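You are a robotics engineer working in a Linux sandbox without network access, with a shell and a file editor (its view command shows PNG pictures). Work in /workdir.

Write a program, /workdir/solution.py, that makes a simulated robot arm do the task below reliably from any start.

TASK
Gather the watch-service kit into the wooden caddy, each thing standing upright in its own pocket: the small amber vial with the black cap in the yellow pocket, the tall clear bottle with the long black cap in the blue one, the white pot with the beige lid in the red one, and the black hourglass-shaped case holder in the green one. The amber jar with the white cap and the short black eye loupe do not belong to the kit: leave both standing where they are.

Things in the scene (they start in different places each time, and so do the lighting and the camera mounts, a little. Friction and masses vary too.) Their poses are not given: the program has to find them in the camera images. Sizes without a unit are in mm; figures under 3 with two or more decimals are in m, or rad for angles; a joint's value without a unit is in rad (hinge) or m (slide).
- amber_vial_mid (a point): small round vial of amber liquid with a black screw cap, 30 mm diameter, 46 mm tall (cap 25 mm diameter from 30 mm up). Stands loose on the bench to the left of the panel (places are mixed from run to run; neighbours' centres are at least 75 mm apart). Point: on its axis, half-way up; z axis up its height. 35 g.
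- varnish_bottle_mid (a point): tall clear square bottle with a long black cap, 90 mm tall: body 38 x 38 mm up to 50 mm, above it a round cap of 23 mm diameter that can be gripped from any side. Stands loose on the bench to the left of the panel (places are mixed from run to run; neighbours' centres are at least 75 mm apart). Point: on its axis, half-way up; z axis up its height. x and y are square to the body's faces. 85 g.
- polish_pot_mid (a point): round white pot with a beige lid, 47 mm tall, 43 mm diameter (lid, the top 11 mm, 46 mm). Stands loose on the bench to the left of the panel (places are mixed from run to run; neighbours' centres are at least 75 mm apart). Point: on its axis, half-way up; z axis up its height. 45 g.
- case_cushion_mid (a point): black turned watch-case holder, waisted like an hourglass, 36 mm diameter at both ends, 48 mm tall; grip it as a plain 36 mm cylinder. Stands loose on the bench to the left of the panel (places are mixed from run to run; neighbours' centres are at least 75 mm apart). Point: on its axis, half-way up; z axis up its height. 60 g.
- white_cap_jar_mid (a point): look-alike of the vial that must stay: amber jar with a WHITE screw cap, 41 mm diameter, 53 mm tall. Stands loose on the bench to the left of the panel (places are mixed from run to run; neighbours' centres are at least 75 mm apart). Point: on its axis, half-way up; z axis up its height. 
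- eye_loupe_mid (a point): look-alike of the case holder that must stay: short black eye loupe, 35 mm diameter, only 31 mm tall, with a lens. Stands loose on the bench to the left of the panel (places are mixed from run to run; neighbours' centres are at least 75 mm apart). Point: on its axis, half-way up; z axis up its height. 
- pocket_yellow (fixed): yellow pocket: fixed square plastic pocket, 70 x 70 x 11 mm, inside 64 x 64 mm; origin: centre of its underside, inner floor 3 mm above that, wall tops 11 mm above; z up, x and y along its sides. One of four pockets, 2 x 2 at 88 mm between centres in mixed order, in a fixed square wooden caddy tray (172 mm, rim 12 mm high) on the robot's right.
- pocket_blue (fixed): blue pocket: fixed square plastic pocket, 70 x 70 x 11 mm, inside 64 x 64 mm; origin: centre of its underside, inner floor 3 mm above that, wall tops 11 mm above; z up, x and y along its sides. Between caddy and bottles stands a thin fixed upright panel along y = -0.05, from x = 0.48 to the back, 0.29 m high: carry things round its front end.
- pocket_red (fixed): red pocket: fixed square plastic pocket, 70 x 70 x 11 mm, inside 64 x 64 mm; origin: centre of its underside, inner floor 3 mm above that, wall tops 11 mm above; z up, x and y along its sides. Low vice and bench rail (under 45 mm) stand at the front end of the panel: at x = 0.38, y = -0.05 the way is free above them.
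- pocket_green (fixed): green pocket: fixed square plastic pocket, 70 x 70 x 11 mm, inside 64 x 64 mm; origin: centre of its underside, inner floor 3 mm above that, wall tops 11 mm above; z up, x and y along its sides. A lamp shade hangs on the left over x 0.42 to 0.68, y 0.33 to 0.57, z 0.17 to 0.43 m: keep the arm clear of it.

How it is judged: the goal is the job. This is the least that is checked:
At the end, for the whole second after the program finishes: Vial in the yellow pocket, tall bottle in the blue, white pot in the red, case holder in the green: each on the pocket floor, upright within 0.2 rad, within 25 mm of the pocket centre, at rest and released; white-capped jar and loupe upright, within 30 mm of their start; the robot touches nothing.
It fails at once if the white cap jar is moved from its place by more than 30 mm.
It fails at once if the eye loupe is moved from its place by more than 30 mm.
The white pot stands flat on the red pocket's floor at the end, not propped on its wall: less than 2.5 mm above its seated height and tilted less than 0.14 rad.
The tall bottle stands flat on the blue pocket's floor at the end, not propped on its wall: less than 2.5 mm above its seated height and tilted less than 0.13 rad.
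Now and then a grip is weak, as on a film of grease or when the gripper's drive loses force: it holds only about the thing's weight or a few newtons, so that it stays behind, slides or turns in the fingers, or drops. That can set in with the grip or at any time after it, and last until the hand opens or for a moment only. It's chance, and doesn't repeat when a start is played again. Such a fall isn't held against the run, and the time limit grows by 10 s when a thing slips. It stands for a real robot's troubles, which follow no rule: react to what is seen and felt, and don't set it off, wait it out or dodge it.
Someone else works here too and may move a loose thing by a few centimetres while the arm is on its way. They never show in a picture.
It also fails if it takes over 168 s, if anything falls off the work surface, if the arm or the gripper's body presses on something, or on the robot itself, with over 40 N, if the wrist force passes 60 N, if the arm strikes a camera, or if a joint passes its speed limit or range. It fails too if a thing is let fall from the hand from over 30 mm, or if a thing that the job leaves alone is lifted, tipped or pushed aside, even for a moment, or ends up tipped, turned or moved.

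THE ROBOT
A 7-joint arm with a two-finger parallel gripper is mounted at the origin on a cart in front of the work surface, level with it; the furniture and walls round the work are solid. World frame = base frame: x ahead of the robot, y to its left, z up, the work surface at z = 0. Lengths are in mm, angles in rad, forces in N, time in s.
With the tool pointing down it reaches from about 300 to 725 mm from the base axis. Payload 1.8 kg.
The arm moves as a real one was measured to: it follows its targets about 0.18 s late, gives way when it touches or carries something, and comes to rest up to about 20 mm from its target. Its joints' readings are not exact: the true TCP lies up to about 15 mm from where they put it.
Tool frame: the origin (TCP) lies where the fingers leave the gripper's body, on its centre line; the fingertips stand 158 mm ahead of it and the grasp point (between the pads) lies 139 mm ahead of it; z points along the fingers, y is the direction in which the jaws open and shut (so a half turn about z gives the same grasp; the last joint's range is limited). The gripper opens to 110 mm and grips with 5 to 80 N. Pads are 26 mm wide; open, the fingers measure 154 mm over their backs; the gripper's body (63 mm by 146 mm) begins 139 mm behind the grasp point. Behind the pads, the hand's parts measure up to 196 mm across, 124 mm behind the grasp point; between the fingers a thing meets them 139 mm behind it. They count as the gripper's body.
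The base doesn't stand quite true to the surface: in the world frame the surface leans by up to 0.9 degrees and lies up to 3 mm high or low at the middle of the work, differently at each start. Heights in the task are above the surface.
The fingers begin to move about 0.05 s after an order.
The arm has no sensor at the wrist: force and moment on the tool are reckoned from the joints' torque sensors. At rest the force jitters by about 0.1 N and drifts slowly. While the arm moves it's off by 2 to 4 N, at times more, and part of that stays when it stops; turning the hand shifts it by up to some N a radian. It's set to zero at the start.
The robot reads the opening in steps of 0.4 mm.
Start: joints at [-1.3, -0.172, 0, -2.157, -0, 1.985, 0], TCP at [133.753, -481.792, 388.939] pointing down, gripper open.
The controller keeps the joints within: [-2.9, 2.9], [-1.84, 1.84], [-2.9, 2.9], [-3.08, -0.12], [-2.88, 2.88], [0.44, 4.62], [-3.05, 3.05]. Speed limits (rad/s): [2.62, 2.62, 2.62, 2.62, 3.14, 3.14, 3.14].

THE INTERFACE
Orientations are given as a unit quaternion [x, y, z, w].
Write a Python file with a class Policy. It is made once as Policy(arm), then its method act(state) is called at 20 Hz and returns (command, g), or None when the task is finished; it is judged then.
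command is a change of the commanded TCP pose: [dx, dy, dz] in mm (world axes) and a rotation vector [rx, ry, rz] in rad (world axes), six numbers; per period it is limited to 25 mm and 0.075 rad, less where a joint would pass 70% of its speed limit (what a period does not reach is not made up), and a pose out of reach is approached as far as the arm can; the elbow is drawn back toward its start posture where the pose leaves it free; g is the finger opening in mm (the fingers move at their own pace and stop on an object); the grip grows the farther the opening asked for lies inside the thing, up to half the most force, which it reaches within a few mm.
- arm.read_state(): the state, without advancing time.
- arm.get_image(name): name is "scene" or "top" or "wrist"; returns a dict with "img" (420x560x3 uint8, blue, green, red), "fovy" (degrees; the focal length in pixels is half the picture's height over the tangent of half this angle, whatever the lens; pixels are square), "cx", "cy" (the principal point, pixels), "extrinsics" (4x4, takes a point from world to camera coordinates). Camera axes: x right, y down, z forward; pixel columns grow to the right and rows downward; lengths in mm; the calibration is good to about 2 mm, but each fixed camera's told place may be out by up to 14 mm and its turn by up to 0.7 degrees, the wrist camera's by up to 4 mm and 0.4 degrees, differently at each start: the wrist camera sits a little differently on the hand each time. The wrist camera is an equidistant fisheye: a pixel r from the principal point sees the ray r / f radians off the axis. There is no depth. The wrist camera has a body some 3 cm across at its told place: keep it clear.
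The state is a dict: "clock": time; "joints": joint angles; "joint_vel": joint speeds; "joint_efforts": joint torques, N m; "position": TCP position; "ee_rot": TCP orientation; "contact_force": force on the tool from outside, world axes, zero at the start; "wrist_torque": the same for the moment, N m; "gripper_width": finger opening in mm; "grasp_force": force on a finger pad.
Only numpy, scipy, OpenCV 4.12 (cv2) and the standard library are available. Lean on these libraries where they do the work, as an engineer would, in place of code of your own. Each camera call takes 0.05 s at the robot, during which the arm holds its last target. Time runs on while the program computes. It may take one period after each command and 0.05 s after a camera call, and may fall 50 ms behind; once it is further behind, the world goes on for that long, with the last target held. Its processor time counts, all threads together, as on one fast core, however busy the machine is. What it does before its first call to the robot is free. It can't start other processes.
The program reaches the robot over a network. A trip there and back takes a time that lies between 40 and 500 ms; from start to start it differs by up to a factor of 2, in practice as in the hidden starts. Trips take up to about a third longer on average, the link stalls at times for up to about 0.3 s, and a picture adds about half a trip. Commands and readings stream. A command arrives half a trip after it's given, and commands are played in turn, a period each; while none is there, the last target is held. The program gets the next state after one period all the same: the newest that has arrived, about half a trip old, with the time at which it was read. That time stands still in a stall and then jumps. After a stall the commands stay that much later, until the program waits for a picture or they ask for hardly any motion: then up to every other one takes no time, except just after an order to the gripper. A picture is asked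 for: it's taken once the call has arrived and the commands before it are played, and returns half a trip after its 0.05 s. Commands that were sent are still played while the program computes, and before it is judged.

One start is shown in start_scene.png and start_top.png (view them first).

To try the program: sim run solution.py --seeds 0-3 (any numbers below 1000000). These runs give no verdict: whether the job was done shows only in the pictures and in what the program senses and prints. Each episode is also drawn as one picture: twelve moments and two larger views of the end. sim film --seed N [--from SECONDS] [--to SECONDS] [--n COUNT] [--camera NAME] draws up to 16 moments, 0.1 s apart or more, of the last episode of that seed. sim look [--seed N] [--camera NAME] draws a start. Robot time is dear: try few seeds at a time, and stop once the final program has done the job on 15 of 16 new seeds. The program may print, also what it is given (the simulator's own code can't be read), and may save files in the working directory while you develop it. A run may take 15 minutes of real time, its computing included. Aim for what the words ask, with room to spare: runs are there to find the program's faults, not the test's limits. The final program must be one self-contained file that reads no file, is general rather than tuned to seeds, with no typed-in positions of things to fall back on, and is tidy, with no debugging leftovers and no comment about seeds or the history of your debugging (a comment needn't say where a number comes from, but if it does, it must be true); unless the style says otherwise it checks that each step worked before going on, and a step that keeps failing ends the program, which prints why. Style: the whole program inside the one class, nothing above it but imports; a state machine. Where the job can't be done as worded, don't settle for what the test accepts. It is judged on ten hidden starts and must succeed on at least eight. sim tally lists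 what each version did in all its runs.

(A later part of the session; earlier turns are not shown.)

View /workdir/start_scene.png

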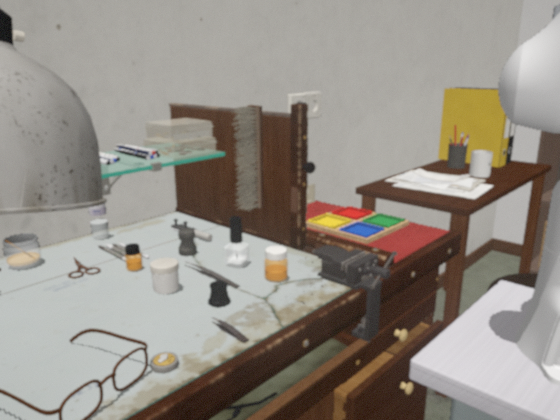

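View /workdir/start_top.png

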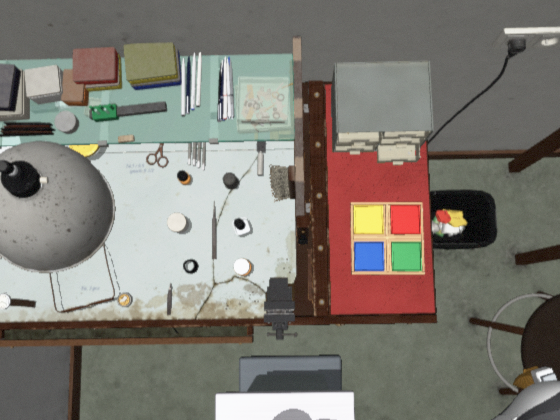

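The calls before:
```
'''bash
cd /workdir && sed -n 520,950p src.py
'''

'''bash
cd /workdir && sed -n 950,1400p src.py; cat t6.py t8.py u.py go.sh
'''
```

```text
                yield from self.look(rebase=True)
                return False
        return True

    def move(self, goal, speed=110):
        return (yield from self.follow(np.linspace(self.pose, goal, 30), speed, self.trim))

    def rise(self, goal):
        """Straight move up, offsetting the outward swing that joint friction gives it."""
        outward = np.r_[goal[:2], 0] / np.hypot(*goal[:2])
        trim = self.trim - 8 * outward + 3 * self.UP
        return (yield from self.follow(np.linspace(self.pose, goal, 30), 140, trim, 20))

    def travel(self, goal):
        """Planned move and a look from the goal; None if it was not reached."""
        for _ in range(3):
            path = self.plan_path(goal)
            if path is None:
                self.trouble = "no path"
                continue
            if (yield from self.follow(path, self.speed(), self.SAG)):
                return (yield from self.look(rebase=True))
            if self.trouble != "bump":
                break
        return None

    def jaw_width(self):
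        return self.span if self.held else self.opening

    def speed(self):
        return 240 if self.held else 300

    # ------------------------------------------------------------------ planning

    @staticmethod
    def axes(poses):
        """Rotation matrices of hand poses."""
        yaw, lean = poses[..., 3], poses[..., 4]
        cy, sy, cl, sl = np.cos(yaw), np.sin(yaw), np.cos(lean), np.sin(lean)
        rows = [cy * cl, sy, cy * sl, sy * cl, -cy, sy * sl, sl, 0 * cy, -cl]
        return np.stack(rows, -1).reshape(*np.shape(yaw), 3, 3)

    @staticmethod
    def finger_points(opening, tip):
        """Corners along one finger and its carrier, in the hand frame."""
        backs = ((19, tip), (-15, max(tip, 18)), (-45, 30), (-75, 37), (-100, 43), (-124, 43))
        return np.array([(x, opening / 2 + y, z) for z, back in backs
                         for y in (0, back) for x in (-13, 13)], float)

    def make_free_space(self):
        """Distance to the nearest furniture on a grid."""
        ticks = np.ix_(*(np.float32(o + self.GRID_STEP * np.arange(n))
                         for o, n in zip(self.GRID_ORIGIN, self.GRID_SHAPE)))
        nearest = np.full(self.GRID_SHAPE, 200, np.float32)
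        for low, high in self.FURNITURE.values():
            x, y, z = (np.maximum(a - t, t - b) for t, a, b in zip(ticks, low, high))
            outside = np.sqrt(x.clip(0) ** 2 + y.clip(0) ** 2 + z.clip(0) ** 2)
            nearest = np.minimum(nearest, outside + np.maximum(np.maximum(x, y), z).clip(None, 0))
        return nearest

    def room(self, points):
        """Distance from points to the furniture."""
        cells = ((points - self.GRID_ORIGIN) / self.GRID_STEP + 0.5).astype(int)
        return self.free_space.take(
            np.ravel_multi_index(np.moveaxis(cells, -1, 0), self.GRID_SHAPE, mode="clip"))

    @staticmethod
    def shifted(pose, shift):
        return np.asarray(pose, float) + (*shift, 0, 0)

    @staticmethod
    def backed_off(poses, rise):
        """The poses raised by `rise` along the line of approach."""
        run = rise * np.tan(np.clip(poses[..., 4], -0.5, 0.5))
        yaw = poses[..., 3]
        return poses + np.stack([-run * np.cos(yaw), -run * np.sin(yaw), rise + 0 * run,
                                 0 * run, 0 * run], -1)

    def top_of(self, thing):
        return thing.centre[2] + (thing.height / 2 if self.standing(thing) else thing.radius)

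    @staticmethod
    def standing(thing):
        return thing.axis[2] > 0.7

    @staticmethod
    def on_bench(point):
        """Whether a point is on the bench's side of the panel rather than the caddy's."""
        return point[1] > -50

    def others(self):
        return [t for t in self.things if t is not self.thing and t.centre is not None]

    def predict_joints(self, paths, durations):
        """Joint angles that the controller will choose along each path, from the present ones."""
        goal_axes = self.axes(paths)
        goals = paths[..., :3] - self.GRASP_DEPTH * goal_axes[..., 2]
        joints = np.tile(self.sensed["joints"], (len(paths), 1))
        length, offset, twist = np.array(self.LINKS).T
        flat = 1 - abs(twist)
        links = np.zeros((len(paths), 7, 4, 4))
        links[..., 3] = np.c_[length, -offset * twist, offset * flat, np.ones(7)]
        links[..., 1:3, 2] = np.c_[-twist, flat]
        result = []
        for k in range(paths.shape[1]):
            cos, sin = np.cos(joints), np.sin(joints)
            links[..., :3, 0] = np.stack([cos, sin * flat, sin * twist], -1)
            links[..., :3, 1] = np.stack([-sin, cos * flat, cos * twist], -1)
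            frames = np.stack(list(itertools.accumulate(links.swapaxes(0, 1), np.matmul)), 1)
            pivots, hinges = frames[..., :3, 3] / 1000, frames[..., :3, 2]
            columns = np.concatenate([np.cross(hinges, pivots[:, 6:] - pivots), hinges], 2)
            jacobian = columns.swapaxes(1, 2)
            turn = np.cross(frames[:, 6, :3, :3], goal_axes[:, k], axis=1).sum(2) / 2
            pull = -self.ELBOW_PULL * durations[:, k] * joints[:, 2]
            error = np.c_[goals[:, k] / 1000 - pivots[:, 6], turn] - columns[:, 2] * pull[:, None]
            step = columns @ np.linalg.solve(jacobian @ columns + 1e-4 * np.eye(6), error[..., None])
            joints = joints + step[..., 0]
            joints[:, 2] += pull
            result.append(joints)
        return np.stack(result, 1)

    def hand_balls(self, opening):
        """Balls (x, y, z, radius) in the hand frame that cover hand, camera, wrist and load."""
        finger = self.finger_points(opening, 14)
        finger = finger[(finger[:, 1] > opening / 2) | (finger[:, 2] > 0)]
        body = list(itertools.product((-32, 32), (-73, -36, 0, 36, 73), (-139, -180, -223)))
        balls = [np.pad(np.vstack([finger, finger * (1, -1, 1), body]), ((0, 0), (0, 1))),
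                 (71, -15, -203, 24), (0, 0, -265, 48), (42, 42, -260, 28), (0, 0, -330, 60)]
        if self.held:
            to_foot = self.thing.height / 2 - self.thing.radius
            foot = self.held.offset - to_foot * self.held.axis
            balls.append((*foot, self.thing.radius))
        return np.vstack(balls)

    def arm_shape(self, poses):
        """With the elbow up: the wrist from the shoulder, the forearm's slope, and two points
        in the wrist's housing, which juts out to the arm's left.
        """
        def unit(vectors):
            return vectors / np.linalg.norm(vectors, axis=-1, keepdims=True)

        shoulder, upper, lower, crank = (0, 0, 333), 327, 393, 0.212
        ahead = self.axes(poses)[..., 2]
        last_joint = poses[..., :3] - 330 * ahead - shoulder
        outward = unit(last_joint * (1, 1, 0))
        for _ in range(3):
            wrist = last_joint - 88 * outward
            stretch = np.linalg.norm(wrist, axis=-1, keepdims=True)
            cosine = (stretch ** 2 + lower ** 2 - upper ** 2) / (2 * lower * stretch)
            slope = np.arcsin(wrist[..., 2:] / stretch) - np.arccos(cosine.clip(-1, 1)) - crank
            forearm = unit(wrist * (1, 1, 0)) * np.cos(slope) + self.UP * np.sin(slope)
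            left = unit(np.cross(forearm + 0.3 * outward, ahead))
            outward = np.cross(ahead, left)
        wrist = last_joint - 88 * outward
        return wrist, slope[..., 0], np.stack([wrist + shoulder + y * left for y in (10, 80)], -2)

    def crowding(self, poses, opening):
        """Penalty on hand poses for nearness to furniture and things, and for awkward reach."""
        def short(gap, wanted, scale):
            return (np.maximum(wanted - gap, 0) / scale) ** 2

        balls = self.hand_balls(opening)
        axes = self.axes(poses)
        points = np.float32(poses[..., None, :3] + balls[:, :3] @ np.swapaxes(axes, -1, -2))
        low = balls[:, 2] > -60     # fingers and load, which may pass closer
        room = self.room(points) - balls[:, 3] + 13 * low
        cost = short(room.min(-1), 36, 7)
        cost += short((points[..., 2] - balls[:, 3])[..., ~low].min(-1), 40, 8)
        for thing in self.others():
            x, y = points[..., 0] - float(thing.centre[0]), points[..., 1] - float(thing.centre[1])
            aside, above = np.sqrt(x * x + y * y), points[..., 2] - float(self.top_of(thing))
            gaps = np.maximum(aside - thing.radius, above)
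            if thing.square and self.standing(thing):   # slimmer above its shoulder
                gaps = np.minimum(np.maximum(gaps, above + thing.height - thing.seams[0]),
                                  np.maximum(aside - thing.grip / 2 - 3, above))
            gap = (gaps - balls[:, 3]).min(-1)
            cost += short(gap, 26, 7 if thing.pocket else 5) + short(gap, 12, 4)
        wrist, forearm, housing = self.arm_shape(poses)
        cost += short(self.room(housing).min(-1) - self.HOUSING_RADIUS, 20, 6)
        span = np.hypot(wrist[..., 0], wrist[..., 1])
        fingers = np.arctan2(axes[..., 2, 2], (axes[..., :2, 2] * wrist[..., :2]).sum(-1) / span)
        return (cost + short(span, 250, 12) + short(-np.linalg.norm(wrist, axis=-1), -660, 10)
                + short(forearm - fingers, 0.35, 0.12))     # a straight wrist cannot tilt sideways

    def viewpoint(self, spot, height):
        """A roomy pose from which the spot shows ahead of the fingers."""
        yaw, lean, ahead = np.array(list(itertools.product(
            np.linspace(-1.2, 1.2, 13), (0, 0.15, 0.3, 0.45), (45, 80, 115)))).T
        back = ahead + height * np.tan(lean - 0.26)
        poses = np.c_[spot[0] - back * np.cos(yaw), spot[1] - back * np.sin(yaw),
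                      np.full_like(yaw, height), yaw, lean]
        cost = self.crowding(poses, 110) + 0.3 * yaw ** 2 + lean ** 2 + ((ahead - 115) / 50) ** 2
        return poses[cost.argmin()]

    def grasp_pose(self, thing, yaw, lean):
        """Hand pose that takes the thing with the fingertips well above its foot."""
        def tip_drop(angle):
            return 19 * np.cos(angle) + 13 * abs(np.sin(angle))

        if not self.standing(thing):
            yaw += (np.arctan2(thing.axis[1], thing.axis[0]) - yaw + np.pi / 4) % (np.pi / 2) - np.pi / 4
        level = np.clip(self.level_for(thing, yaw, lean), -1, 1)
        station = thing.tips + tip_drop(level) - thing.height / 2
        point = thing.centre + (0 if self.endwise(thing, yaw) else station) * thing.axis
        if not self.standing(thing):
            point[2] += self.LYING_TIPS + tip_drop(lean) - self.lying_height(thing)
        return np.array([*point, yaw, lean])

    def level_for(self, thing, yaw, lean):
        """The lean at which the thing is upright, once taken with this yaw and lean."""
        axis = thing.axis @ self.axes(np.array([0, 0, 0, yaw, lean]))
        return np.arctan2(axis[0], -axis[2])

    @staticmethod
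    def endwise(thing, yaw):
        """Whether jaws at this yaw shut on the two ends of a fallen thing."""
        return abs(thing.axis[0] * np.sin(yaw) - thing.axis[1] * np.cos(yaw)) > 0.7

    def open_for(self, span):
        return min(span + self.JAW_PLAY, 110)

    def approach_cost(self, poses, span=None):
        """Crowding of the open hand at the poses and on its way to them."""
        opening = self.open_for(span or self.span)
        stages = np.array([self.backed_off(poses, rise) for rise in (0, 35, 70)])
        cost = self.crowding(stages, opening)
        return cost.max(0) + cost.mean(0) + 0.2 * poses[..., 3] ** 2

    def choose_grasp(self, thing):
        """Yaw and lean that leave the most room both here and at the pocket, or None.

        A fallen thing is taken at a slant, so that a quarter turn stands it up. Where
        there is no room or no view for that, it is first moved into the open as it lies.
        """
        if self.standing(thing):
            turns = list(itertools.product(self.YAWS, np.linspace(0, 0.56, 8)))
        else:
            along = np.arctan2(thing.axis[1], thing.axis[0]) + np.pi / 2 * np.arange(-3, 4)
            turns = list(itertools.product(along[abs(along) < 2], np.linspace(-1, 1, 21)))
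        poses = np.array([self.grasp_pose(thing, *turn) for turn in turns])
        levels, which = np.unique(np.round([self.level_for(thing, *turn) for turn in turns], 2),
                                  return_inverse=True)
        spot = self.pocket_centre(thing) + self.UP * (thing.tips + 21)
        places = np.array([[(*spot, yaw, level) for yaw in self.YAWS] for level in levels])
        by_ends = self.endwise(thing, poses[:, 3])
        here = 6 * poses[:, 4] ** 2 + np.where(by_ends, self.approach_cost(poses, thing.height) + 5,
                                               self.approach_cost(poses, thing.grip))
        there = self.approach_cost(places, thing.grip).min(1)
        there += np.where(abs(levels) < 1, 20 * np.maximum(abs(levels) - 0.56, 0) ** 2, np.inf)
        cost = np.where(by_ends, np.inf, here + there[which])
        self.needs_room = not self.standing(thing) and (thing.hidden or cost.min() > here.min() + 18)
        cost = here if self.needs_room else cost
        self.note("grasp cost", cost.min(), self.needs_room)
        return turns[cost.argmin()] if cost.min() < 45 else None

    def place_pose(self, yaw, rise, spot=None):
        """Hand pose that holds the thing upright, `rise` above the spot or its pocket's floor."""
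        spot = self.pocket_centre(self.thing) if spot is None else spot
        pose = np.array([*(spot - self.CREEP_DRIFT), yaw, self.held.level])
        pose[:3] += self.UP * (self.thing.height / 2 + rise) - self.axes(pose) @ self.held.offset
        return pose

    def choose_place(self):
        """Yaw at the pocket: roomy, and with a square body square to the walls."""
        cost = self.approach_cost(np.array([self.place_pose(yaw, 0) for yaw in self.YAWS]))
        if self.thing.square:
            cost += 2 * np.sin(2 * (self.YAWS + self.held.twist - self.caddy[3])) ** 2
        for yaw in self.held.bad_yaws:
            cost += 30 * (abs(self.YAWS - yaw) < 0.5)
        return self.YAWS[cost.argmin()]

    def path_cost(self, paths):
        """Length, crowding and posture; a load should stay low, upright and off other things."""
        lengths = np.linalg.norm(np.diff(paths, axis=1) * self.POSE_SCALE, axis=2)
        poses = (paths[:, 1:] + paths[:, :-1]) / 2
        cost = 1 + 4 * self.crowding(poses, self.jaw_width())
        joints = self.predict_joints(paths, np.pad(lengths, ((0, 0), (1, 0))) / self.speed())
        haste = (abs(np.diff(joints, axis=1)) / self.JOINT_SPEED).max(2) * self.speed() / (lengths + 1)
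        cost += (np.maximum(haste - 0.45, 0) / 0.1) ** 2
        joints = joints[:, 1:]
        spare = np.minimum(joints - self.JOINT_RANGE[0], self.JOINT_RANGE[1] - joints).min(2)
        cost += (np.maximum(0.15 - spare, 0) / 0.02) ** 2
        cost += (np.maximum(abs(joints[..., 2]) - 0.5, 0) / 0.15) ** 2   # shoulder singularity
        height = poses[..., 2] - self.floor - 22
        if self.held:
            height = height - self.thing.tips
            cost += np.maximum(height - 35, 0) / 15 + (np.maximum(405 - poses[..., 0], 0) / 18) ** 2
            for thing in self.others():
                apart = np.linalg.norm(poses[..., :2] - thing.centre[:2], axis=2)
                cost += (3 if thing.pocket else 10) * np.clip((75 - apart) / 35, 0, 1)
            cost += (np.maximum(25 - height, 0) / 5) ** 2
            cost += 6 * np.minimum(abs(poses[..., 4] - self.held.level), 0.4)
        else:
            cost += (np.maximum(115 - height, 0) / 25) ** 2
        return (cost * (lengths + lengths ** 2 / 100)).sum(1)

    def plan_path(self, goal):
        """Clear spline that ends going down, found by the cross-entropy method, or None."""
        start = self.pose
        last = self.shifted(goal, (0, 0, 25)) if self.held else self.backed_off(goal, 20)
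        first = np.linspace(start, last, 5)
        first[:, 2] = np.maximum(first[:, 2], 80 + self.thing.tips if self.held else 140)
        guesses = [first]
        if self.on_bench(start) != self.on_bench(goal):
            first[1:4, :2] = self.WAY_ROUND if self.on_bench(start) else self.WAY_ROUND[::-1]
            first[1:4, 4] = np.clip(first[1:4, 4], -0.1, 0.35)
            if self.held:
                guesses.append(first + np.outer((0, 95, 30, 0, 0), (1, 0, 0, 0, 0)))

        def curves(vias, count):
            knots = np.r_[[0] * 3, np.linspace(0, 1, 6), [1] * 3]
            basis = BSpline.design_matrix(np.linspace(0, 1, count), knots, 3).toarray()
            return basis[:, 1:6] @ vias + basis[:, [0, 6, 7]] @ [start, last, goal]

        def improve(via):
            best, spread = via[None], np.tile((25, 25, 18, 0.25, 0.06), (5, 1))
            for _ in range(12):
                trials = np.vstack([best, via + spread * self.rng.standard_normal((50, 5, 5))])
                best = trials[self.path_cost(curves(trials, 40)).argsort()[:8]]
                via, spread = best.mean(0), 0.6 * spread + 0.4 * best.std(0)
            return best[0]

        vias = np.array([improve(guess) for guess in guesses])
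        via = vias[self.path_cost(curves(vias, 60)).argmin()]
        for tolerated in (0.5, 2, 15):
            path = curves(via, 120)
            crowding = self.crowding(path, self.jaw_width())
            if crowding.max() < tolerated + max(crowding[0], crowding[-1]):
                return path
            via = improve(via)
        return None

    # ------------------------------------------------------------------ pictures

    def make_view(self, shot, wrist):
        """Camera model, oriented edge fields and shade maps of one picture."""
        image = shot["img"]
        view = SimpleNamespace(
            image=image, wrist=wrist, centre=(shot["cx"], shot["cy"]),
            focal=image.shape[0] / 2 / np.tan(np.radians(shot["fovy"]) / 2),
            turn=shot["extrinsics"][:3, :3], shift=shot["extrinsics"][:3, 3])
        clear = np.ones(image.shape[:2], np.float32)
        if wrist:
            hand = np.linalg.inv(shot["extrinsics"]) @ self.mount
            view.hand_axes, view.hand = hand[:3, :3], hand[:3, 3]
            view.shift = view.shift + self.mount_shift
            clear[368:] = 0
            for side in (-1, 1):
                finger = self.finger_points(self.sensed["gripper_width"], 3) * (1, side, 1)
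                pixels = np.stack(self.project(view, view.hand + finger @ view.hand_axes.T), -1)
                cv2.fillConvexPoly(clear, cv2.convexHull(pixels.round().astype(np.int32)), 0)
            clear = cv2.erode(clear, np.ones((5, 5), np.uint8))
        view.clear = clear
        view.eye = -view.turn.T @ view.shift

        smooth = cv2.GaussianBlur(image.astype(np.float32) / 255, (0, 0), 0.7)
        lab = cv2.cvtColor(smooth, cv2.COLOR_BGR2Lab) * np.float32([10, 13, 10])
        view.edges = []
        for channels in (lab[..., :1], lab * np.float32([0, 1, 1])):
            gx, gy = (np.atleast_3d(cv2.Sobel(channels, cv2.CV_32F, k, 1 - k)) for k in (1, 0))
            thin = cv2.Canny(gx.astype(np.int16), gy.astype(np.int16), 40, 80, L2gradient=True) > 0
            doubled = np.dstack([(gx * gx - gy * gy).sum(2), 2 * (gx * gy).sum(2)])
            view.edges.append(doubled * (thin / (np.linalg.norm(doubled, axis=2) + 1))[..., None])
        view.coarse = self.edge_field(view, clear, 2.2 if wrist else 1.2)
        view.fine = self.edge_field(view, clear, 1.0)

        hue, saturation, value = cv2.split(cv2.cvtColor(smooth, cv2.COLOR_BGR2HSV))
        value = value / np.percentile(value[::4, ::4], 88)
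        dark = (0.75 - value) / 0.25
        amber = (saturation - 0.3) / 0.2 * (abs(hue - 30) < 18) * (value > 0.35)
        pale = np.minimum((value - 0.25) / 0.17, (0.55 - saturation) / 0.15)
        warm = (125 - (hue + 60) % 360) / 15
        beige = np.minimum(pale, np.maximum(warm, 0.8))
        view.shades = np.float32(np.dstack([dark, amber, pale, beige]).clip(0, 1)) * clear[..., None]
        return view

    @staticmethod
    def edge_field(view, clear, blur):
        """Doubled-angle edge directions spread over `blur` pixels, and what is in sight."""
        light, colour = (cv2.GaussianBlur(e * clear[..., None], (0, 0), blur) for e in view.edges)
        spread = np.where((light ** 2 - 0.6 * colour ** 2).sum(2, keepdims=True) > 0,
                          light, 0.8 * colour)
        return np.dstack([spread * np.float32(2.5 * blur), clear])

    @staticmethod
    def project(view, points):
        """Pixel columns and rows of world points."""
        flat = np.float32(view.turn) @ np.float32(points).reshape(-1, 3).T
        x, y, z = (flat + np.float32(view.shift)[:, None]).reshape(3, *np.shape(points)[:-1])
        if view.wrist:
            off_axis = np.sqrt(x * x + y * y) + 1e-6
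            scale = float(view.focal) * np.arctan2(off_axis, z) / off_axis
        else:
            scale = float(view.focal) / z
        return float(view.centre[0]) + scale * x, float(view.centre[1]) + scale * y

    def edge_match(self, view, points, tangents, field, least_seen=0.6):
        """Share of each outline (a row of points) that lies on like-directed edges."""
        u, v = self.project(view, points)
        du, dv = self.project(view, points + tangents)
        du, dv = du - u, dv - v
        cos2, sin2, seen = cv2.split(cv2.remap(field, u, v, cv2.INTER_LINEAR))
        agree = (cos2 * (dv * dv - du * du) - 2 * sin2 * du * dv) / (du * du + dv * dv + 1e-9)
        return ((np.clip(agree, -0.3, 1.2) * seen).sum(1)
                / np.maximum(seen.sum(1), least_seen * u.shape[1]))

    @staticmethod
    def climb(score, start, steps, rounds):
        """Pattern search; the rows of `steps` are its first strides."""
        pattern = np.array(list(itertools.product((0, -1, 1), repeat=len(steps)))) @ steps
        best = np.array(start, float)
        for _ in range(5 * rounds):
            values = score(best + pattern)
            best = best + pattern[values.argmax()]
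            if values.argmax() == 0:
                pattern, rounds = pattern / 2, rounds - 1
                if rounds == 0:
                    break
        return best, values.max()

    @staticmethod
    def grid(area, step, z):
        x, y = np.meshgrid(np.arange(*area[0], step), np.arange(*area[1], step), indexing="ij")
        return np.stack([x, y, np.full(x.shape, z)], -1).astype(float)

    @staticmethod
    def square(half, span, count, centre):
        """Points and tangents along the sides of a level square."""
        sides = np.array([(1, 0, 0), (0, 1, 0), (-1, 0, 0), (0, -1, 0)], float)
        tangents = np.repeat(np.roll(sides, 1, 0), count, 0)
        along = np.tile(np.linspace(-span, span, count), 4)[:, None]
```

```text
        along = np.tile(np.linspace(-span, span, count), 4)[:, None]
        return np.stack([centre + half * np.repeat(sides, count, 0) + along * tangents, tangents])

    def level_match(self, view, outline, places, field, least_seen):
        """Edge match of a level outline at places (x, y, z, yaw)."""
        turns = Rotation.from_euler("z", -places[:, 3:]).as_matrix()
        return self.edge_match(view, places[:, None, :3] + outline[0] @ turns,
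                               outline[1] @ turns, field, least_seen)

    # ------------------------------------------------------------------ seeing the hand and caddy

    def fit_mount(self, view):
        """Corrects the wrist camera's place by the edges of the open fingers."""
        half = self.sensed["gripper_width"] / 2
        tip = [((x, y, 19), (1, 0, 0)) for y in (-half, half) for x in range(-10, 11, 2)]
        pad = [((x, y, z), (0, 0, 1)) for y in (-half, half) for x in (-13, 13)
               for z in range(-75, 16, 6)]
        points, tangents = np.array(tip + pad, float).transpose(1, 0, 2) @ view.hand_axes.T
        shift = np.zeros(3)
        for blur in (4.0, 2.0, 1.0):
            field = self.edge_field(view, np.ones(view.image.shape[:2], np.float32), blur)
            shift, quality = self.climb(
                lambda s: self.edge_match(view, view.hand + points + (s @ view.turn)[:, None],
                                          tangents, field), shift, np.eye(3) * blur / 2, 3)
        if quality > 0.4 and np.linalg.norm(shift) < 8:
            self.mount_fits.append(self.mount_shift + shift)
            self.mount_shift = np.median(self.mount_fits, axis=0)

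    def find_pockets(self, view):
        """Rough place of the caddy and the order of its colours; red is the fourth corner."""
        ground = self.grid(self.CADDY_AREA, 2, 11)
        flat = cv2.remap(view.image, *self.project(view, ground), cv2.INTER_LINEAR)
        hsv = cv2.cvtColor(flat, cv2.COLOR_BGR2HSV)
        spots = {}
        for colour, (low, high) in self.POCKET_HUES.items():
            mask = cv2.inRange(hsv, (low, 70, 70), (high, 255, 255))
            filled = cv2.GaussianBlur(cv2.blur(mask / 255.0, (35, 35)), (0, 0), 2)
            if filled.max() < 0.45:
                return False
            spots[colour] = complex(*ground.reshape(-1, 3)[filled.argmax(), :2])
        ends = max(itertools.combinations(spots.values(), 2), key=lambda p: abs(p[0] - p[1]))
        middle = sum(ends) / 2
        spots["red"] = 4 * middle - sum(spots.values())
        yaw = np.angle(-sum((spot - middle) ** 4 for spot in spots.values())) / 4
        for colour, spot in spots.items():
            local = (spot - middle) * np.exp(-1j * yaw)
            self.pockets[colour] = 44 * np.sign([local.real, local.imag, 0])
        self.caddy = np.array([middle.real, middle.imag, 0, yaw])
        return abs(abs(ends[0] - ends[1]) - 88 * np.sqrt(2)) < 15

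    def fit_caddy(self, view, reach=16, steady=0.003):
        """Refines the caddy's place; tells whether it was seen. `steady` holds its height."""
        outline = np.concatenate([self.square(86, 80, 16, (0, 0, 12))] + [
            self.square(35, 30, 8, place + (0, 0, 11)) for place in self.pockets.values()], 1)

        def score(field):
            return lambda places: (self.level_match(view, outline, places, field, 0.3)
                                   - steady * (places[:, 2] - self.caddy[2]) ** 2)

        shifts = self.grid([(-reach, reach + 1)] * 2, 2, 0).reshape(-1, 3)
        ray = (view.eye - self.caddy[:3]) / (view.eye[2] - self.caddy[2])
        strides = np.array([(1, 0, 0, 0), (0, 1, 0, 0), (*(3 * ray), 0), (0, 0, 0, 0.012)])
        fits = []
        for rise in (-reach / 3, 0, reach / 3):
            places = self.caddy + np.pad(shifts + rise * ray, ((0, 0), (0, 1)))
            place = places[score(view.coarse)(places).argmax()]
            place, _ = self.climb(score(view.coarse), place, 1.5 * strides, 1)
            fits.append(self.climb(score(view.fine), place, strides, 3))
        place, quality = max(fits, key=lambda fit: fit[1])
        if quality > 0.35:
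            self.caddy = place
        return quality > 0.35

    def pocket_centre(self, thing):
        local = self.pockets[thing.pocket] + (0, 0, self.POCKET_FLOOR)
        return self.caddy[:3] + Rotation.from_euler("z", self.caddy[3]).apply(local)

    # ------------------------------------------------------------------ seeing the things

    def make_thing(self, name, kind):
        thing = SimpleNamespace(name=name, centre=None, axis=self.UP,
                                twist=0.0, tries=0, placed=False, hidden=False, **kind)
        thing.square = name == "bottle"
        thing.height = thing.profile[-1][0]
        looks = [self.appearance(thing, angle)
                 for angle in np.arange(1e-3, np.pi + 0.01, self.VIEW_STEP)]
        thing.outline, thing.tangents, thing.skin, thing.skin_shade = map(np.array, zip(*looks))
        return thing

    def appearance(self, thing, angle):
        """Outline and shaded surface points of a turned thing seen `angle` off its axis."""
        heights, radii = np.array(thing.profile, float).T
        middle = np.array([0, 0, thing.height / 2])
        eye = middle + 260 * np.array([np.sin(angle), 0, np.cos(angle)])

        def ring(h, r, t):
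            return np.stack(np.broadcast_arrays(r * np.cos(t), r * np.sin(t), h), -1).reshape(-1, 3)

        def sight(points):
            return (eye - points) / np.linalg.norm(eye - points, axis=1, keepdims=True)

        def free(points, way, above=0):
            reach = way * np.geomspace(0.5, 90, 40)[:, None, None]
            x, y, z = (points + reach * sight(points)).T
            inside = np.hypot(x, y) < np.interp(z, heights, radii, 0, 0) - 0.15
            return ~(inside & (z > above)).any(1)

        def spread(weights, count):
            total = np.cumsum(weights)
            return np.searchsorted(total, (np.arange(count) + 0.5) / count * total[-1])

        around = np.linspace(0, 2 * np.pi, 96, endpoint=False)
        points = [ring(heights[:, None], radii[:, None], around)]
        strokes = [ring(0, radii[:, None] * around[1], around + np.pi / 2)]
        h = np.arange(0.5, thing.height)
        r = np.interp(h, heights, radii)
        slope = (np.interp(h + 0.1, heights, radii) - r) / 0.1
        grazing = (r + slope * (eye[2] - h)) / eye[0]
        flank = abs(grazing) < 1
        for side in (-1, 1):
            t = side * np.arccos(grazing[flank])
            points.append(ring(h[flank], r[flank], t))
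            strokes.append(ring(1, slope[flank], t))
        points, strokes = np.vstack(points), np.vstack(strokes)
        lower, change, upper = thing.shades
        shown = free(points, -1) | np.isin(points[:, 2], thing.seams)
        if change in thing.seams:       # a cap also stands out against the body below it
            shown |= (points[:, 2] > change) & free(points, -1, change)
        shown &= free(points, 1)
        if thing.square and angle < 0.9:    # from above, only its cap is round
            shown &= points[:, 2] >= change
        line = spread(shown * np.linalg.norm(np.cross(strokes, sight(points)), axis=1), 56)

        spiral = 2.4 * np.arange(400)
        h = np.linspace(1, thing.height - 1, 400)
        wall = ring(h, np.interp(h, heights, radii), spiral)
        end = -1 if angle < np.pi / 2 else 0
        lid = ring(heights[end], 0.9 * radii[end] * np.sqrt(np.linspace(0, 1, 400)), spiral)
        facing = np.maximum((ring(0, 1, spiral) * sight(wall)).sum(1), 0)
        areas = np.r_[2 * thing.height * facing * free(wall, 1), radii[end] * abs(sight(lid)[:, 2])]
        skin = np.vstack([wall, lid])[spread(areas, 20)]
        shade = np.where(skin[:, 2] < change, self.SHADES.index(lower), self.SHADES.index(upper))
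        if thing.name == "loupe":       # the bench shows through its lens
            beyond = skin - sight(skin) * skin[:, 2:] / sight(skin)[:, 2:]
            through = (np.hypot(*skin[:, :2].T) < 11) & (np.hypot(*beyond[:, :2].T) < 12)
            shade[through] = self.SHADES.index("pale")
        return (np.float32(points[line] - middle), np.float32(strokes[line]),
                np.float32(skin - middle), shade)

    def thing_match(self, view, thing, centres, axes, field):
        """How well the thing fits the picture at each centre and axis, from 0 to about 1."""
        axes = np.broadcast_to(axes, centres.shape)
        sight = view.eye - centres
        along = (sight * axes).sum(1)
        front = sight - along[:, None] * axes + 1e-6
        across = np.linalg.norm(front, axis=1)
        front /= across[:, None]
        look = np.rint(np.arctan2(across, along) / self.VIEW_STEP).astype(int)
        frames = np.float32(np.stack([front, np.cross(axes, front), axes], 1))
        centres = np.float32(centres)[:, None]
        skin = self.project(view, centres + thing.skin[look] @ frames)
        shades = cv2.remap(view.shades, *skin, cv2.INTER_LINEAR)
        right = np.take_along_axis(shades, thing.skin_shade[look][..., None], 2).sum((1, 2))
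        match = (right / np.maximum(cv2.remap(view.clear, *skin, cv2.INTER_LINEAR).sum(1), 8)) ** 2
        likely = match > 0.2
        if likely.any():
            look, frames = look[likely], frames[likely]
            match[likely] *= self.edge_match(view, centres[likely] + thing.outline[look] @ frames,
                                             thing.tangents[look] @ frames, field)
        return match * likely

    def fit_thing(self, view, thing, centre, axis, depth):
        """Best centre near the given one; with `depth`, its size also sets its distance."""
        strides = [(1, 0, 0), (0, 1, 0)]
        if depth:
            strides.append(4 * (view.eye - centre) / (view.eye[2] - centre[2]))
        for field, rounds in ((view.coarse, 1), (view.fine, 3)):
            centre, quality = self.climb(lambda c: self.thing_match(view, thing, c, axis, field),
                                         centre, np.array(strides), rounds)
        return centre, quality

    def identify(self, view):
        """Finds all six things in a wrist picture, with the fixed cameras as witnesses."""
        ground = self.grid(self.BENCH_AREA, 3, self.floor)

        def match_maps(seen):
            return np.array([
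                self.thing_match(seen, t, ground.reshape(-1, 3) + (0, 0, t.height / 2), t.axis,
                                 seen.coarse).reshape(ground.shape[:2])
                for t in self.things]).clip(0)

        own = match_maps(view)
        backing = np.zeros_like(own)
        for witness in self.fixed_views:
            maps = match_maps(witness)
            overlap = sum(signal.correlate(a ** 3, b ** 3, "same") for a, b in zip(own, maps))
            i, j = np.array(overlap.shape) // 2
            near = ndimage.gaussian_filter(overlap, 2)[i - 20:i + 21, j - 20:j + 21]
            offset = np.array(ndimage.maximum_position(near)) - 20
            backing += ndimage.maximum_filter(ndimage.shift(maps, (0, *offset), order=0), (1, 13, 13))
        promise = (4 * own + backing).max(0) * (self.room(ground + (0, 0, 20)) > 15)
        sites, matches, scores = [], [], []
        for _ in range(len(self.things) + 4):
            peak = ndimage.maximum_position(promise)
            apart = np.linalg.norm(ground - ground[peak], axis=2)
            promise[apart < 45] = 0
            feet = ground[apart < 18][own[:, apart < 18].argmax(1)]
            centres, match = zip(*(self.fit_thing(view, t, foot + self.UP * t.height / 2, self.UP, False)
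                                   for t, foot in zip(self.things, feet)))
            sites.append(centres)
            matches.append(match)
            scores.append(3 * np.array(match) + backing[:, peak[0], peak[1]])
        self.note("scores", np.array(matches), np.array(scores))
        pairs = list(zip(*linear_sum_assignment(scores, maximize=True)))
        if min(matches[site][k] for site, k in pairs) < 0.42:
            return False
        for site, k in pairs:
            self.things[k].centre = sites[site][k]
        fits = [self.fit_thing(view, t, t.centre, t.axis, True)[0] for t in self.things]
        self.floor = np.median([c[2] - t.height / 2 for c, t in zip(fits, self.things)]
                               + [self.floor] * 2)
        for thing, centre in zip(self.things, fits):
            thing.centre = self.slide(view, centre, self.floor + thing.height / 2)
        return True

    @staticmethod
    def slide(view, point, z):
        """The point at height z on the same line of sight."""
        return view.eye + (point - view.eye) * (z - view.eye[2]) / (point[2] - view.eye[2])

    def fit_twist(self, view, thing):
        """Adds this picture's evidence on the turn of a square body (as a fourfold angle)."""
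        outline = np.concatenate([self.square(half, 12, 7, (0, 0, z - thing.height / 2))
                                  for half, z in ((19, 2), (19, 24), (19, 44))], 1)
        turns = np.linspace(0, np.pi / 2, 30, endpoint=False)
        places = np.c_[np.tile(thing.centre, (len(turns), 1)), turns]
        match = self.level_match(view, outline, places, view.coarse, 0.6)
        thing.twist += (match * np.exp(4j * turns)).mean()

    @staticmethod
    def lying_height(thing):
        return thing.profile[0][1] if thing.square else thing.radius

    def surface_at(self, spot):
        """Height of what a thing at this spot would rest on."""
        if self.on_bench(spot):
            return self.floor
        in_caddy = np.abs(np.subtract(spot[:2], self.caddy[:2])).max() < 90
        return self.caddy[2] + (self.POCKET_FLOOR if in_caddy else 4)

    def scan(self, view, thing, middle, reach, step, axis):
        """Best-matching centre on a level grid round `middle`, away from the other things."""
        centres = self.grid([(-reach, reach + 1)] * 2, step, 0).reshape(-1, 3) + middle
        match = self.thing_match(view, thing, centres, axis, view.coarse)
        for other in self.things:
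            if other is not thing:
                match[np.linalg.norm(centres[:, :2] - other.centre[:2], axis=1) < 28] = 0
        return centres[match.argmax()], match.max()

    def fit_lying(self, view, thing, centre, heading):
        """Centre, axis and match of a thing on its side, trying both ways round."""
        def axes(poses):
            return np.stack([np.cos(poses[..., 3]), np.sin(poses[..., 3]), 0 * poses[..., 3]], -1)

        strides = np.diag([1.5, 1.5, 0, 0.08])
        strides[2, :3] = 4 * (view.eye - centre) / (view.eye[2] - centre[2])
        fits = []
        for turn in (0, np.pi):
            pose = np.r_[centre, heading + turn]
            for field, free, rounds in ((view.coarse, [0, 1, 3], 1), (view.fine, [0, 1, 2, 3], 3)):
                pose, quality = self.climb(
                    lambda p: self.thing_match(view, thing, p[:, :3], axes(p), field),
                    pose, strides[free], rounds)
            fits.append((pose[:3], axes(pose), quality))
        return fits[int(fits[1][2] > fits[0][2] + 0.05)]

    def track(self, view, thing, reach, least=0.45):
        """Updates a thing's place from a picture; tells whether it was seen within `reach`."""
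        centre, axis = self.scan(view, thing, thing.centre, reach, 2.5, thing.axis)[0], thing.axis
        if self.standing(thing):
            centre, quality = self.fit_thing(view, thing, centre, axis, True)
        else:
            centre, axis, quality = self.fit_lying(view, thing, centre, np.arctan2(axis[1], axis[0]))
        rise = centre[2] - thing.centre[2]
        self.note("track", thing.name, centre, quality, rise)
        if quality < least or abs(rise) > 25:
            return False
        trust = min(0.45, (200 / np.linalg.norm(view.eye - centre)) ** 3) if quality > 0.65 else 0
        thing.centre = self.slide(view, centre, thing.centre[2] + trust * np.clip(rise, -10, 10))
        thing.axis = axis
        if thing.square and self.standing(thing):
            self.fit_twist(view, thing)
        return True

    def update_things(self, view):
        """Tracks the things on the hand's side of the panel and returns those seen."""
        near = [t for t in self.things
                if t is self.thing or self.on_bench(t.centre) == self.on_bench(view.hand)]
        return [t for t in near if self.track(view, t, 14, 0.6) or self.track(view, t, 70, 0.65)
                or t is self.thing and self.track(view, t, 14)]

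    def layout(self):
        return np.array([t.centre + t.axis * t.height / 2 for t in self.things])

    def moved_since(self, layout):
        return np.abs(self.layout() - layout).max() > 18

    def find_lost(self, view, thing, spot):
        """Searches widely round the spot for the thing, standing or lying."""
        ground = np.array([spot[0], spot[1], self.surface_at(spot)])
        centre, _ = self.scan(view, thing, ground + self.UP * thing.height / 2, 160, 3, self.UP)
        centre, quality = self.fit_thing(view, thing, centre, self.UP, True)
        fits = [(centre, self.UP, quality)]
        middle = ground + self.UP * self.lying_height(thing)
        lying = [(*self.scan(view, thing, middle, 160, 4, np.array([np.cos(a), np.sin(a), 0])), a)
                 for a in np.linspace(-np.pi, np.pi, 24, endpoint=False)]
        for centre, _, heading in sorted(lying, key=lambda found: -found[1])[:4]:
            fits.append(self.fit_lying(view, thing, centre, heading))
        self.note("lost", fits)
        for centre, axis, quality in sorted(fits, key=lambda fit: -fit[2]):
            rests_at = ground[2] + (thing.height / 2 if axis[2] else self.lying_height(thing))
            if quality > (0.66 if axis[2] else 0.53) and -20 < centre[2] - rests_at < 55:
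                thing.centre = self.slide(view, centre, max(centre[2] - 6, rests_at))
                thing.axis = axis
                return True
        return False

    def fit_held(self, view):
        """Checks whether the thing has slid or turned in the fingers; returns by how many mm."""
        def best(seats):
            flat = np.zeros(len(seats))
            centres = view.hand + np.c_[seats[:, 0], flat, seats[:, 1]] @ view.hand_axes.T
            axes = np.c_[np.sin(seats[:, 2]), flat, -np.cos(seats[:, 2])] @ view.hand_axes.T
            moved = np.linalg.norm((seats - known) * (1, 1, 30), axis=1)
            match = self.thing_match(view, self.thing, centres, axes, view.fine)
            k = (match - 0.02 * np.minimum(moved, 6)).argmax()
            return seats[k], match[k], moved[k]

        known = np.array([self.held.offset[0], self.held.offset[2], self.held.level])
        down = -view.hand_axes[2, [0, 2]]
        slid = best(known + [(aside + slide * down[0], slide * down[1], 0)
                             for aside in np.arange(-3, 3.1, 0.5) for slide in range(-4, 31, 2)])
        self.note("held", known, slid)
        if slid[1] < 0.45:
            slid = best(known + list(itertools.product(range(-24, 25), range(-6, 31, 3),
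                                                       np.linspace(-1, 1, 21))))
            self.note("turned", slid)
            if slid[1] < 0.7:
                return 0.0
        seat, _, moved = slid
        self.held.offset, self.held.level = np.array([seat[0], 0, seat[1]]), seat[2]
        self.held.axis = np.array([np.sin(seat[2]), 0, -np.cos(seat[2])])
        return moved

    def seated(self, thing):
        """Whether the thing stands in its pocket, clear of the walls."""
        offset = Rotation.from_euler("z", -self.caddy[3]).apply(thing.centre - self.pocket_centre(thing))
        self.note("seated", thing.name, offset)
        return self.standing(thing) and np.abs(offset[:2]).max() < min(32 - thing.radius, 14)

    def note(self, *a):
        pass
from u import *
import sys
exec(open('src.py' if glob.glob('src.py') else 'solution.py').read())
P=Policy(None)
for f in sorted(glob.glob('d/r_*.pkl'))[int(sys.argv[1]):]:
  rec,log=load(f[4:-4]);r=rec[4];P.mount=r['mount'];P.mount_shift=r['ms'];P.sensed=r['st']
  fx=[P.make_view(rec[i]['shot'],False) for i in (1,2)];v=P.make_view(r['shot'],True);out=[];ref=None
  for wit,dz in ((fx,0),([],0),(fx,12),(fx,-12)):
    P.fixed_views=wit;P.floor=r['floor']+dz;box=[];P.note=lambda *a:box.append(a);ok=P.identify(v);_,M,S=box[0]
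    i,k=linear_sum_assignment(S,maximize=True);m=[]
    for a,b in zip(i,k):
        T=S.copy();T[a,b]=-9;m.append(S[i,k].sum()-T[linear_sum_assignment(T,maximize=True)].sum())
    c=np.array([t.centre[:2] for t in P.things]);ref=c if ref is None else ref
    out.append('%d same=%d minq %.2f margin %.2f floor %.0f'%(ok,abs(c-ref).max()<10,M[i,k].min(),min(m),P.floor))
  print(f[-8:-4],' | '.join(out))
from u import *
import sys
src=open('src.py' if glob.glob('src.py') else 'solution.py').read()
for th in sys.argv[1:]:
 exec(src.replace("50, 100, L2",th+", L2"));P=Policy(None);Q={};F={};Z={}
 for f in sorted(glob.glob('d/r_*.pkl'))[1:11]:
  rec,log=load(f[4:-4])
  for r,n in zip(rec,rec[1:]):
    if r['state'] not in('approach','descend','release'): continue
    P.mount=r['mount'];P.mount_shift=r['ms'];P.sensed=r['st'];v=P.make_view(r['shot'],True)
    for t,(c,a) in zip(P.things,n['things']): t.centre,t.axis=c,a
    t=[t for t in P.things if t.name==r['thing']][0]
    if t.axis[2]<.7 or n['state']=='search': continue
    c,q=P.fit_thing(v,t,P.scan(v,t,t.centre,14,2.5,t.axis)[0],t.axis,True);Q.setdefault(t.name,[]).append(q)
    if r['state']=='release': Z.setdefault(t.name,[]).append(c[2]-t.height/2-n['caddy'][2]-9)
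    for t in P.things:
        g=P.grid([(-70,71)]*2,2.5,0).reshape(-1,3)+t.centre;m=P.thing_match(v,t,g,t.axis,v.coarse)
        for o in P.things: m[np.linalg.norm(g[:,:2]-o.centre[:2],axis=1)<28]=0
        c,q=P.fit_thing(v,t,g[m.argmax()],t.axis,True)
        if abs(c[2]-t.centre[2])<25 and np.linalg.norm(c[:2]-t.centre[:2])>20: F.setdefault(t.name,[]).append(q)
 print(th)
 for k in Q: print(' true',k,np.sort(Q[k])[:4],np.median(Q[k]),'z in pocket',np.round(Z[k]))
 for k in F: print(' false',k,np.sort(F[k])[-4:])
import numpy as np, cv2, pickle, glob
from scipy.spatial.transform import Rotation as R
np.set_printoptions(precision=3,suppress=True,linewidth=150)
def foc(c): return 210/np.tan(np.radians(c['fovy'])/2)
def proj(c,P,fish=False):
    E=c['extrinsics'];p=np.asarray(P,float)@E[:3,:3].T+E[:3,3];f=foc(c)
    if fish:
        r=np.hypot(p[...,0],p[...,1])+1e-9;k=f*np.arctan2(r,p[...,2])/r
    else: k=f/p[...,2]
    return np.stack([c['cx']+k*p[...,0],c['cy']+k*p[...,1]],-1)
def ray(c,uv,fish=False):
    T=np.linalg.inv(c['extrinsics']);f=foc(c);x=(uv[0]-c['cx'])/f;y=(uv[1]-c['cy'])/f
    if fish:
        t=np.hypot(x,y);d=np.array([x/t*np.sin(t),y/t*np.sin(t),np.cos(t)])
    else: d=np.array([x,y,1.]);d/=np.linalg.norm(d)
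    return T[:3,3],T[:3,:3]@d
def hit(c,uv,ax,val,fish=False):
    o,d=ray(c,uv,fish);return o+d*(val-o[ax])/d[ax]
def tri(rs):
    A=sum(np.eye(3)-np.outer(d,d) for o,d in rs);b=sum((np.eye(3)-np.outer(d,d))@o for o,d in rs);return np.linalg.solve(A,b)
def ortho(c,z=0,fish=False,x=(300,800),y=(-450,450),s=1.2):
    X,Y=np.meshgrid(np.arange(x[1],x[0],-1/s),np.arange(y[1],y[0],-1/s),indexing='ij')
    m=proj(c,np.stack([X,Y,X*0+z],-1),fish).astype('f4');im=cv2.remap(c['img'],m[...,0],m[...,1],cv2.INTER_CUBIC)
    for a in range(x[0],x[1],50): cv2.line(im,(0,int((x[1]-a)*s)),(12,int((x[1]-a)*s)),(255,0,255));cv2.putText(im,str(a),(12,int((x[1]-a)*s)),0,.4,(255,0,255))
    for a in range(y[0],y[1],50): cv2.line(im,(int((y[1]-a)*s),0),(int((y[1]-a)*s),12),(255,0,255));cv2.putText(im,str(a),(int((y[1]-a)*s),24),0,.4,(255,0,255))
    return im
def sheet(ims,n,name='a.png',s=1):
    ims=[cv2.resize(i,None,fx=s,fy=s,interpolation=cv2.INTER_CUBIC if s>=1 else cv2.INTER_AREA) for i in ims]
    while len(ims)%n: ims.append(ims[0]*0)
    cv2.imwrite(name,np.vstack([np.hstack(ims[i:i+n]) for i in range(0,len(ims),n)]))
def pose(st):
    T=np.eye(4);T[:3,:3]=R.from_quat(st['ee_rot']).as_matrix();T[:3,3]=st['position'];return T
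def fk(q):
    T=np.eye(4)
    for (a,d,al),t in zip([(0,333,0),(0,0,-1),(0,316,1),(82.5,0,1),(-82.5,384,-1),(0,0,1),(88,0,1)],q):
        al*=np.pi/2;ca,sa,c,s=np.cos(al),np.sin(al),np.cos(t),np.sin(t)
        T=T@np.array([[c,-s,0,a],[s*ca,c*ca,-sa,-d*sa],[s*sa,c*sa,ca,d*ca],[0,0,0,1]])
    return T
def load(tag=None):
    f=open(sorted(glob.glob('d/r_*%s.pkl'%(tag or '')))[-1],'rb');rec=[];log=[]
    try:
        while 1:
            d=pickle.load(f);log+=d['log']
            if 'shot' in d: rec.append(d)
    except EOFError: return rec,log
cat src.py devtail.py $2 > dev.py; sim run dev.py --seeds $1 | grep -v drawn | tee out.txt
for f in $(grep -o '/workdir/d/r_[0-9_]*' out.txt); do python3 summ.py $f.txt; done
```

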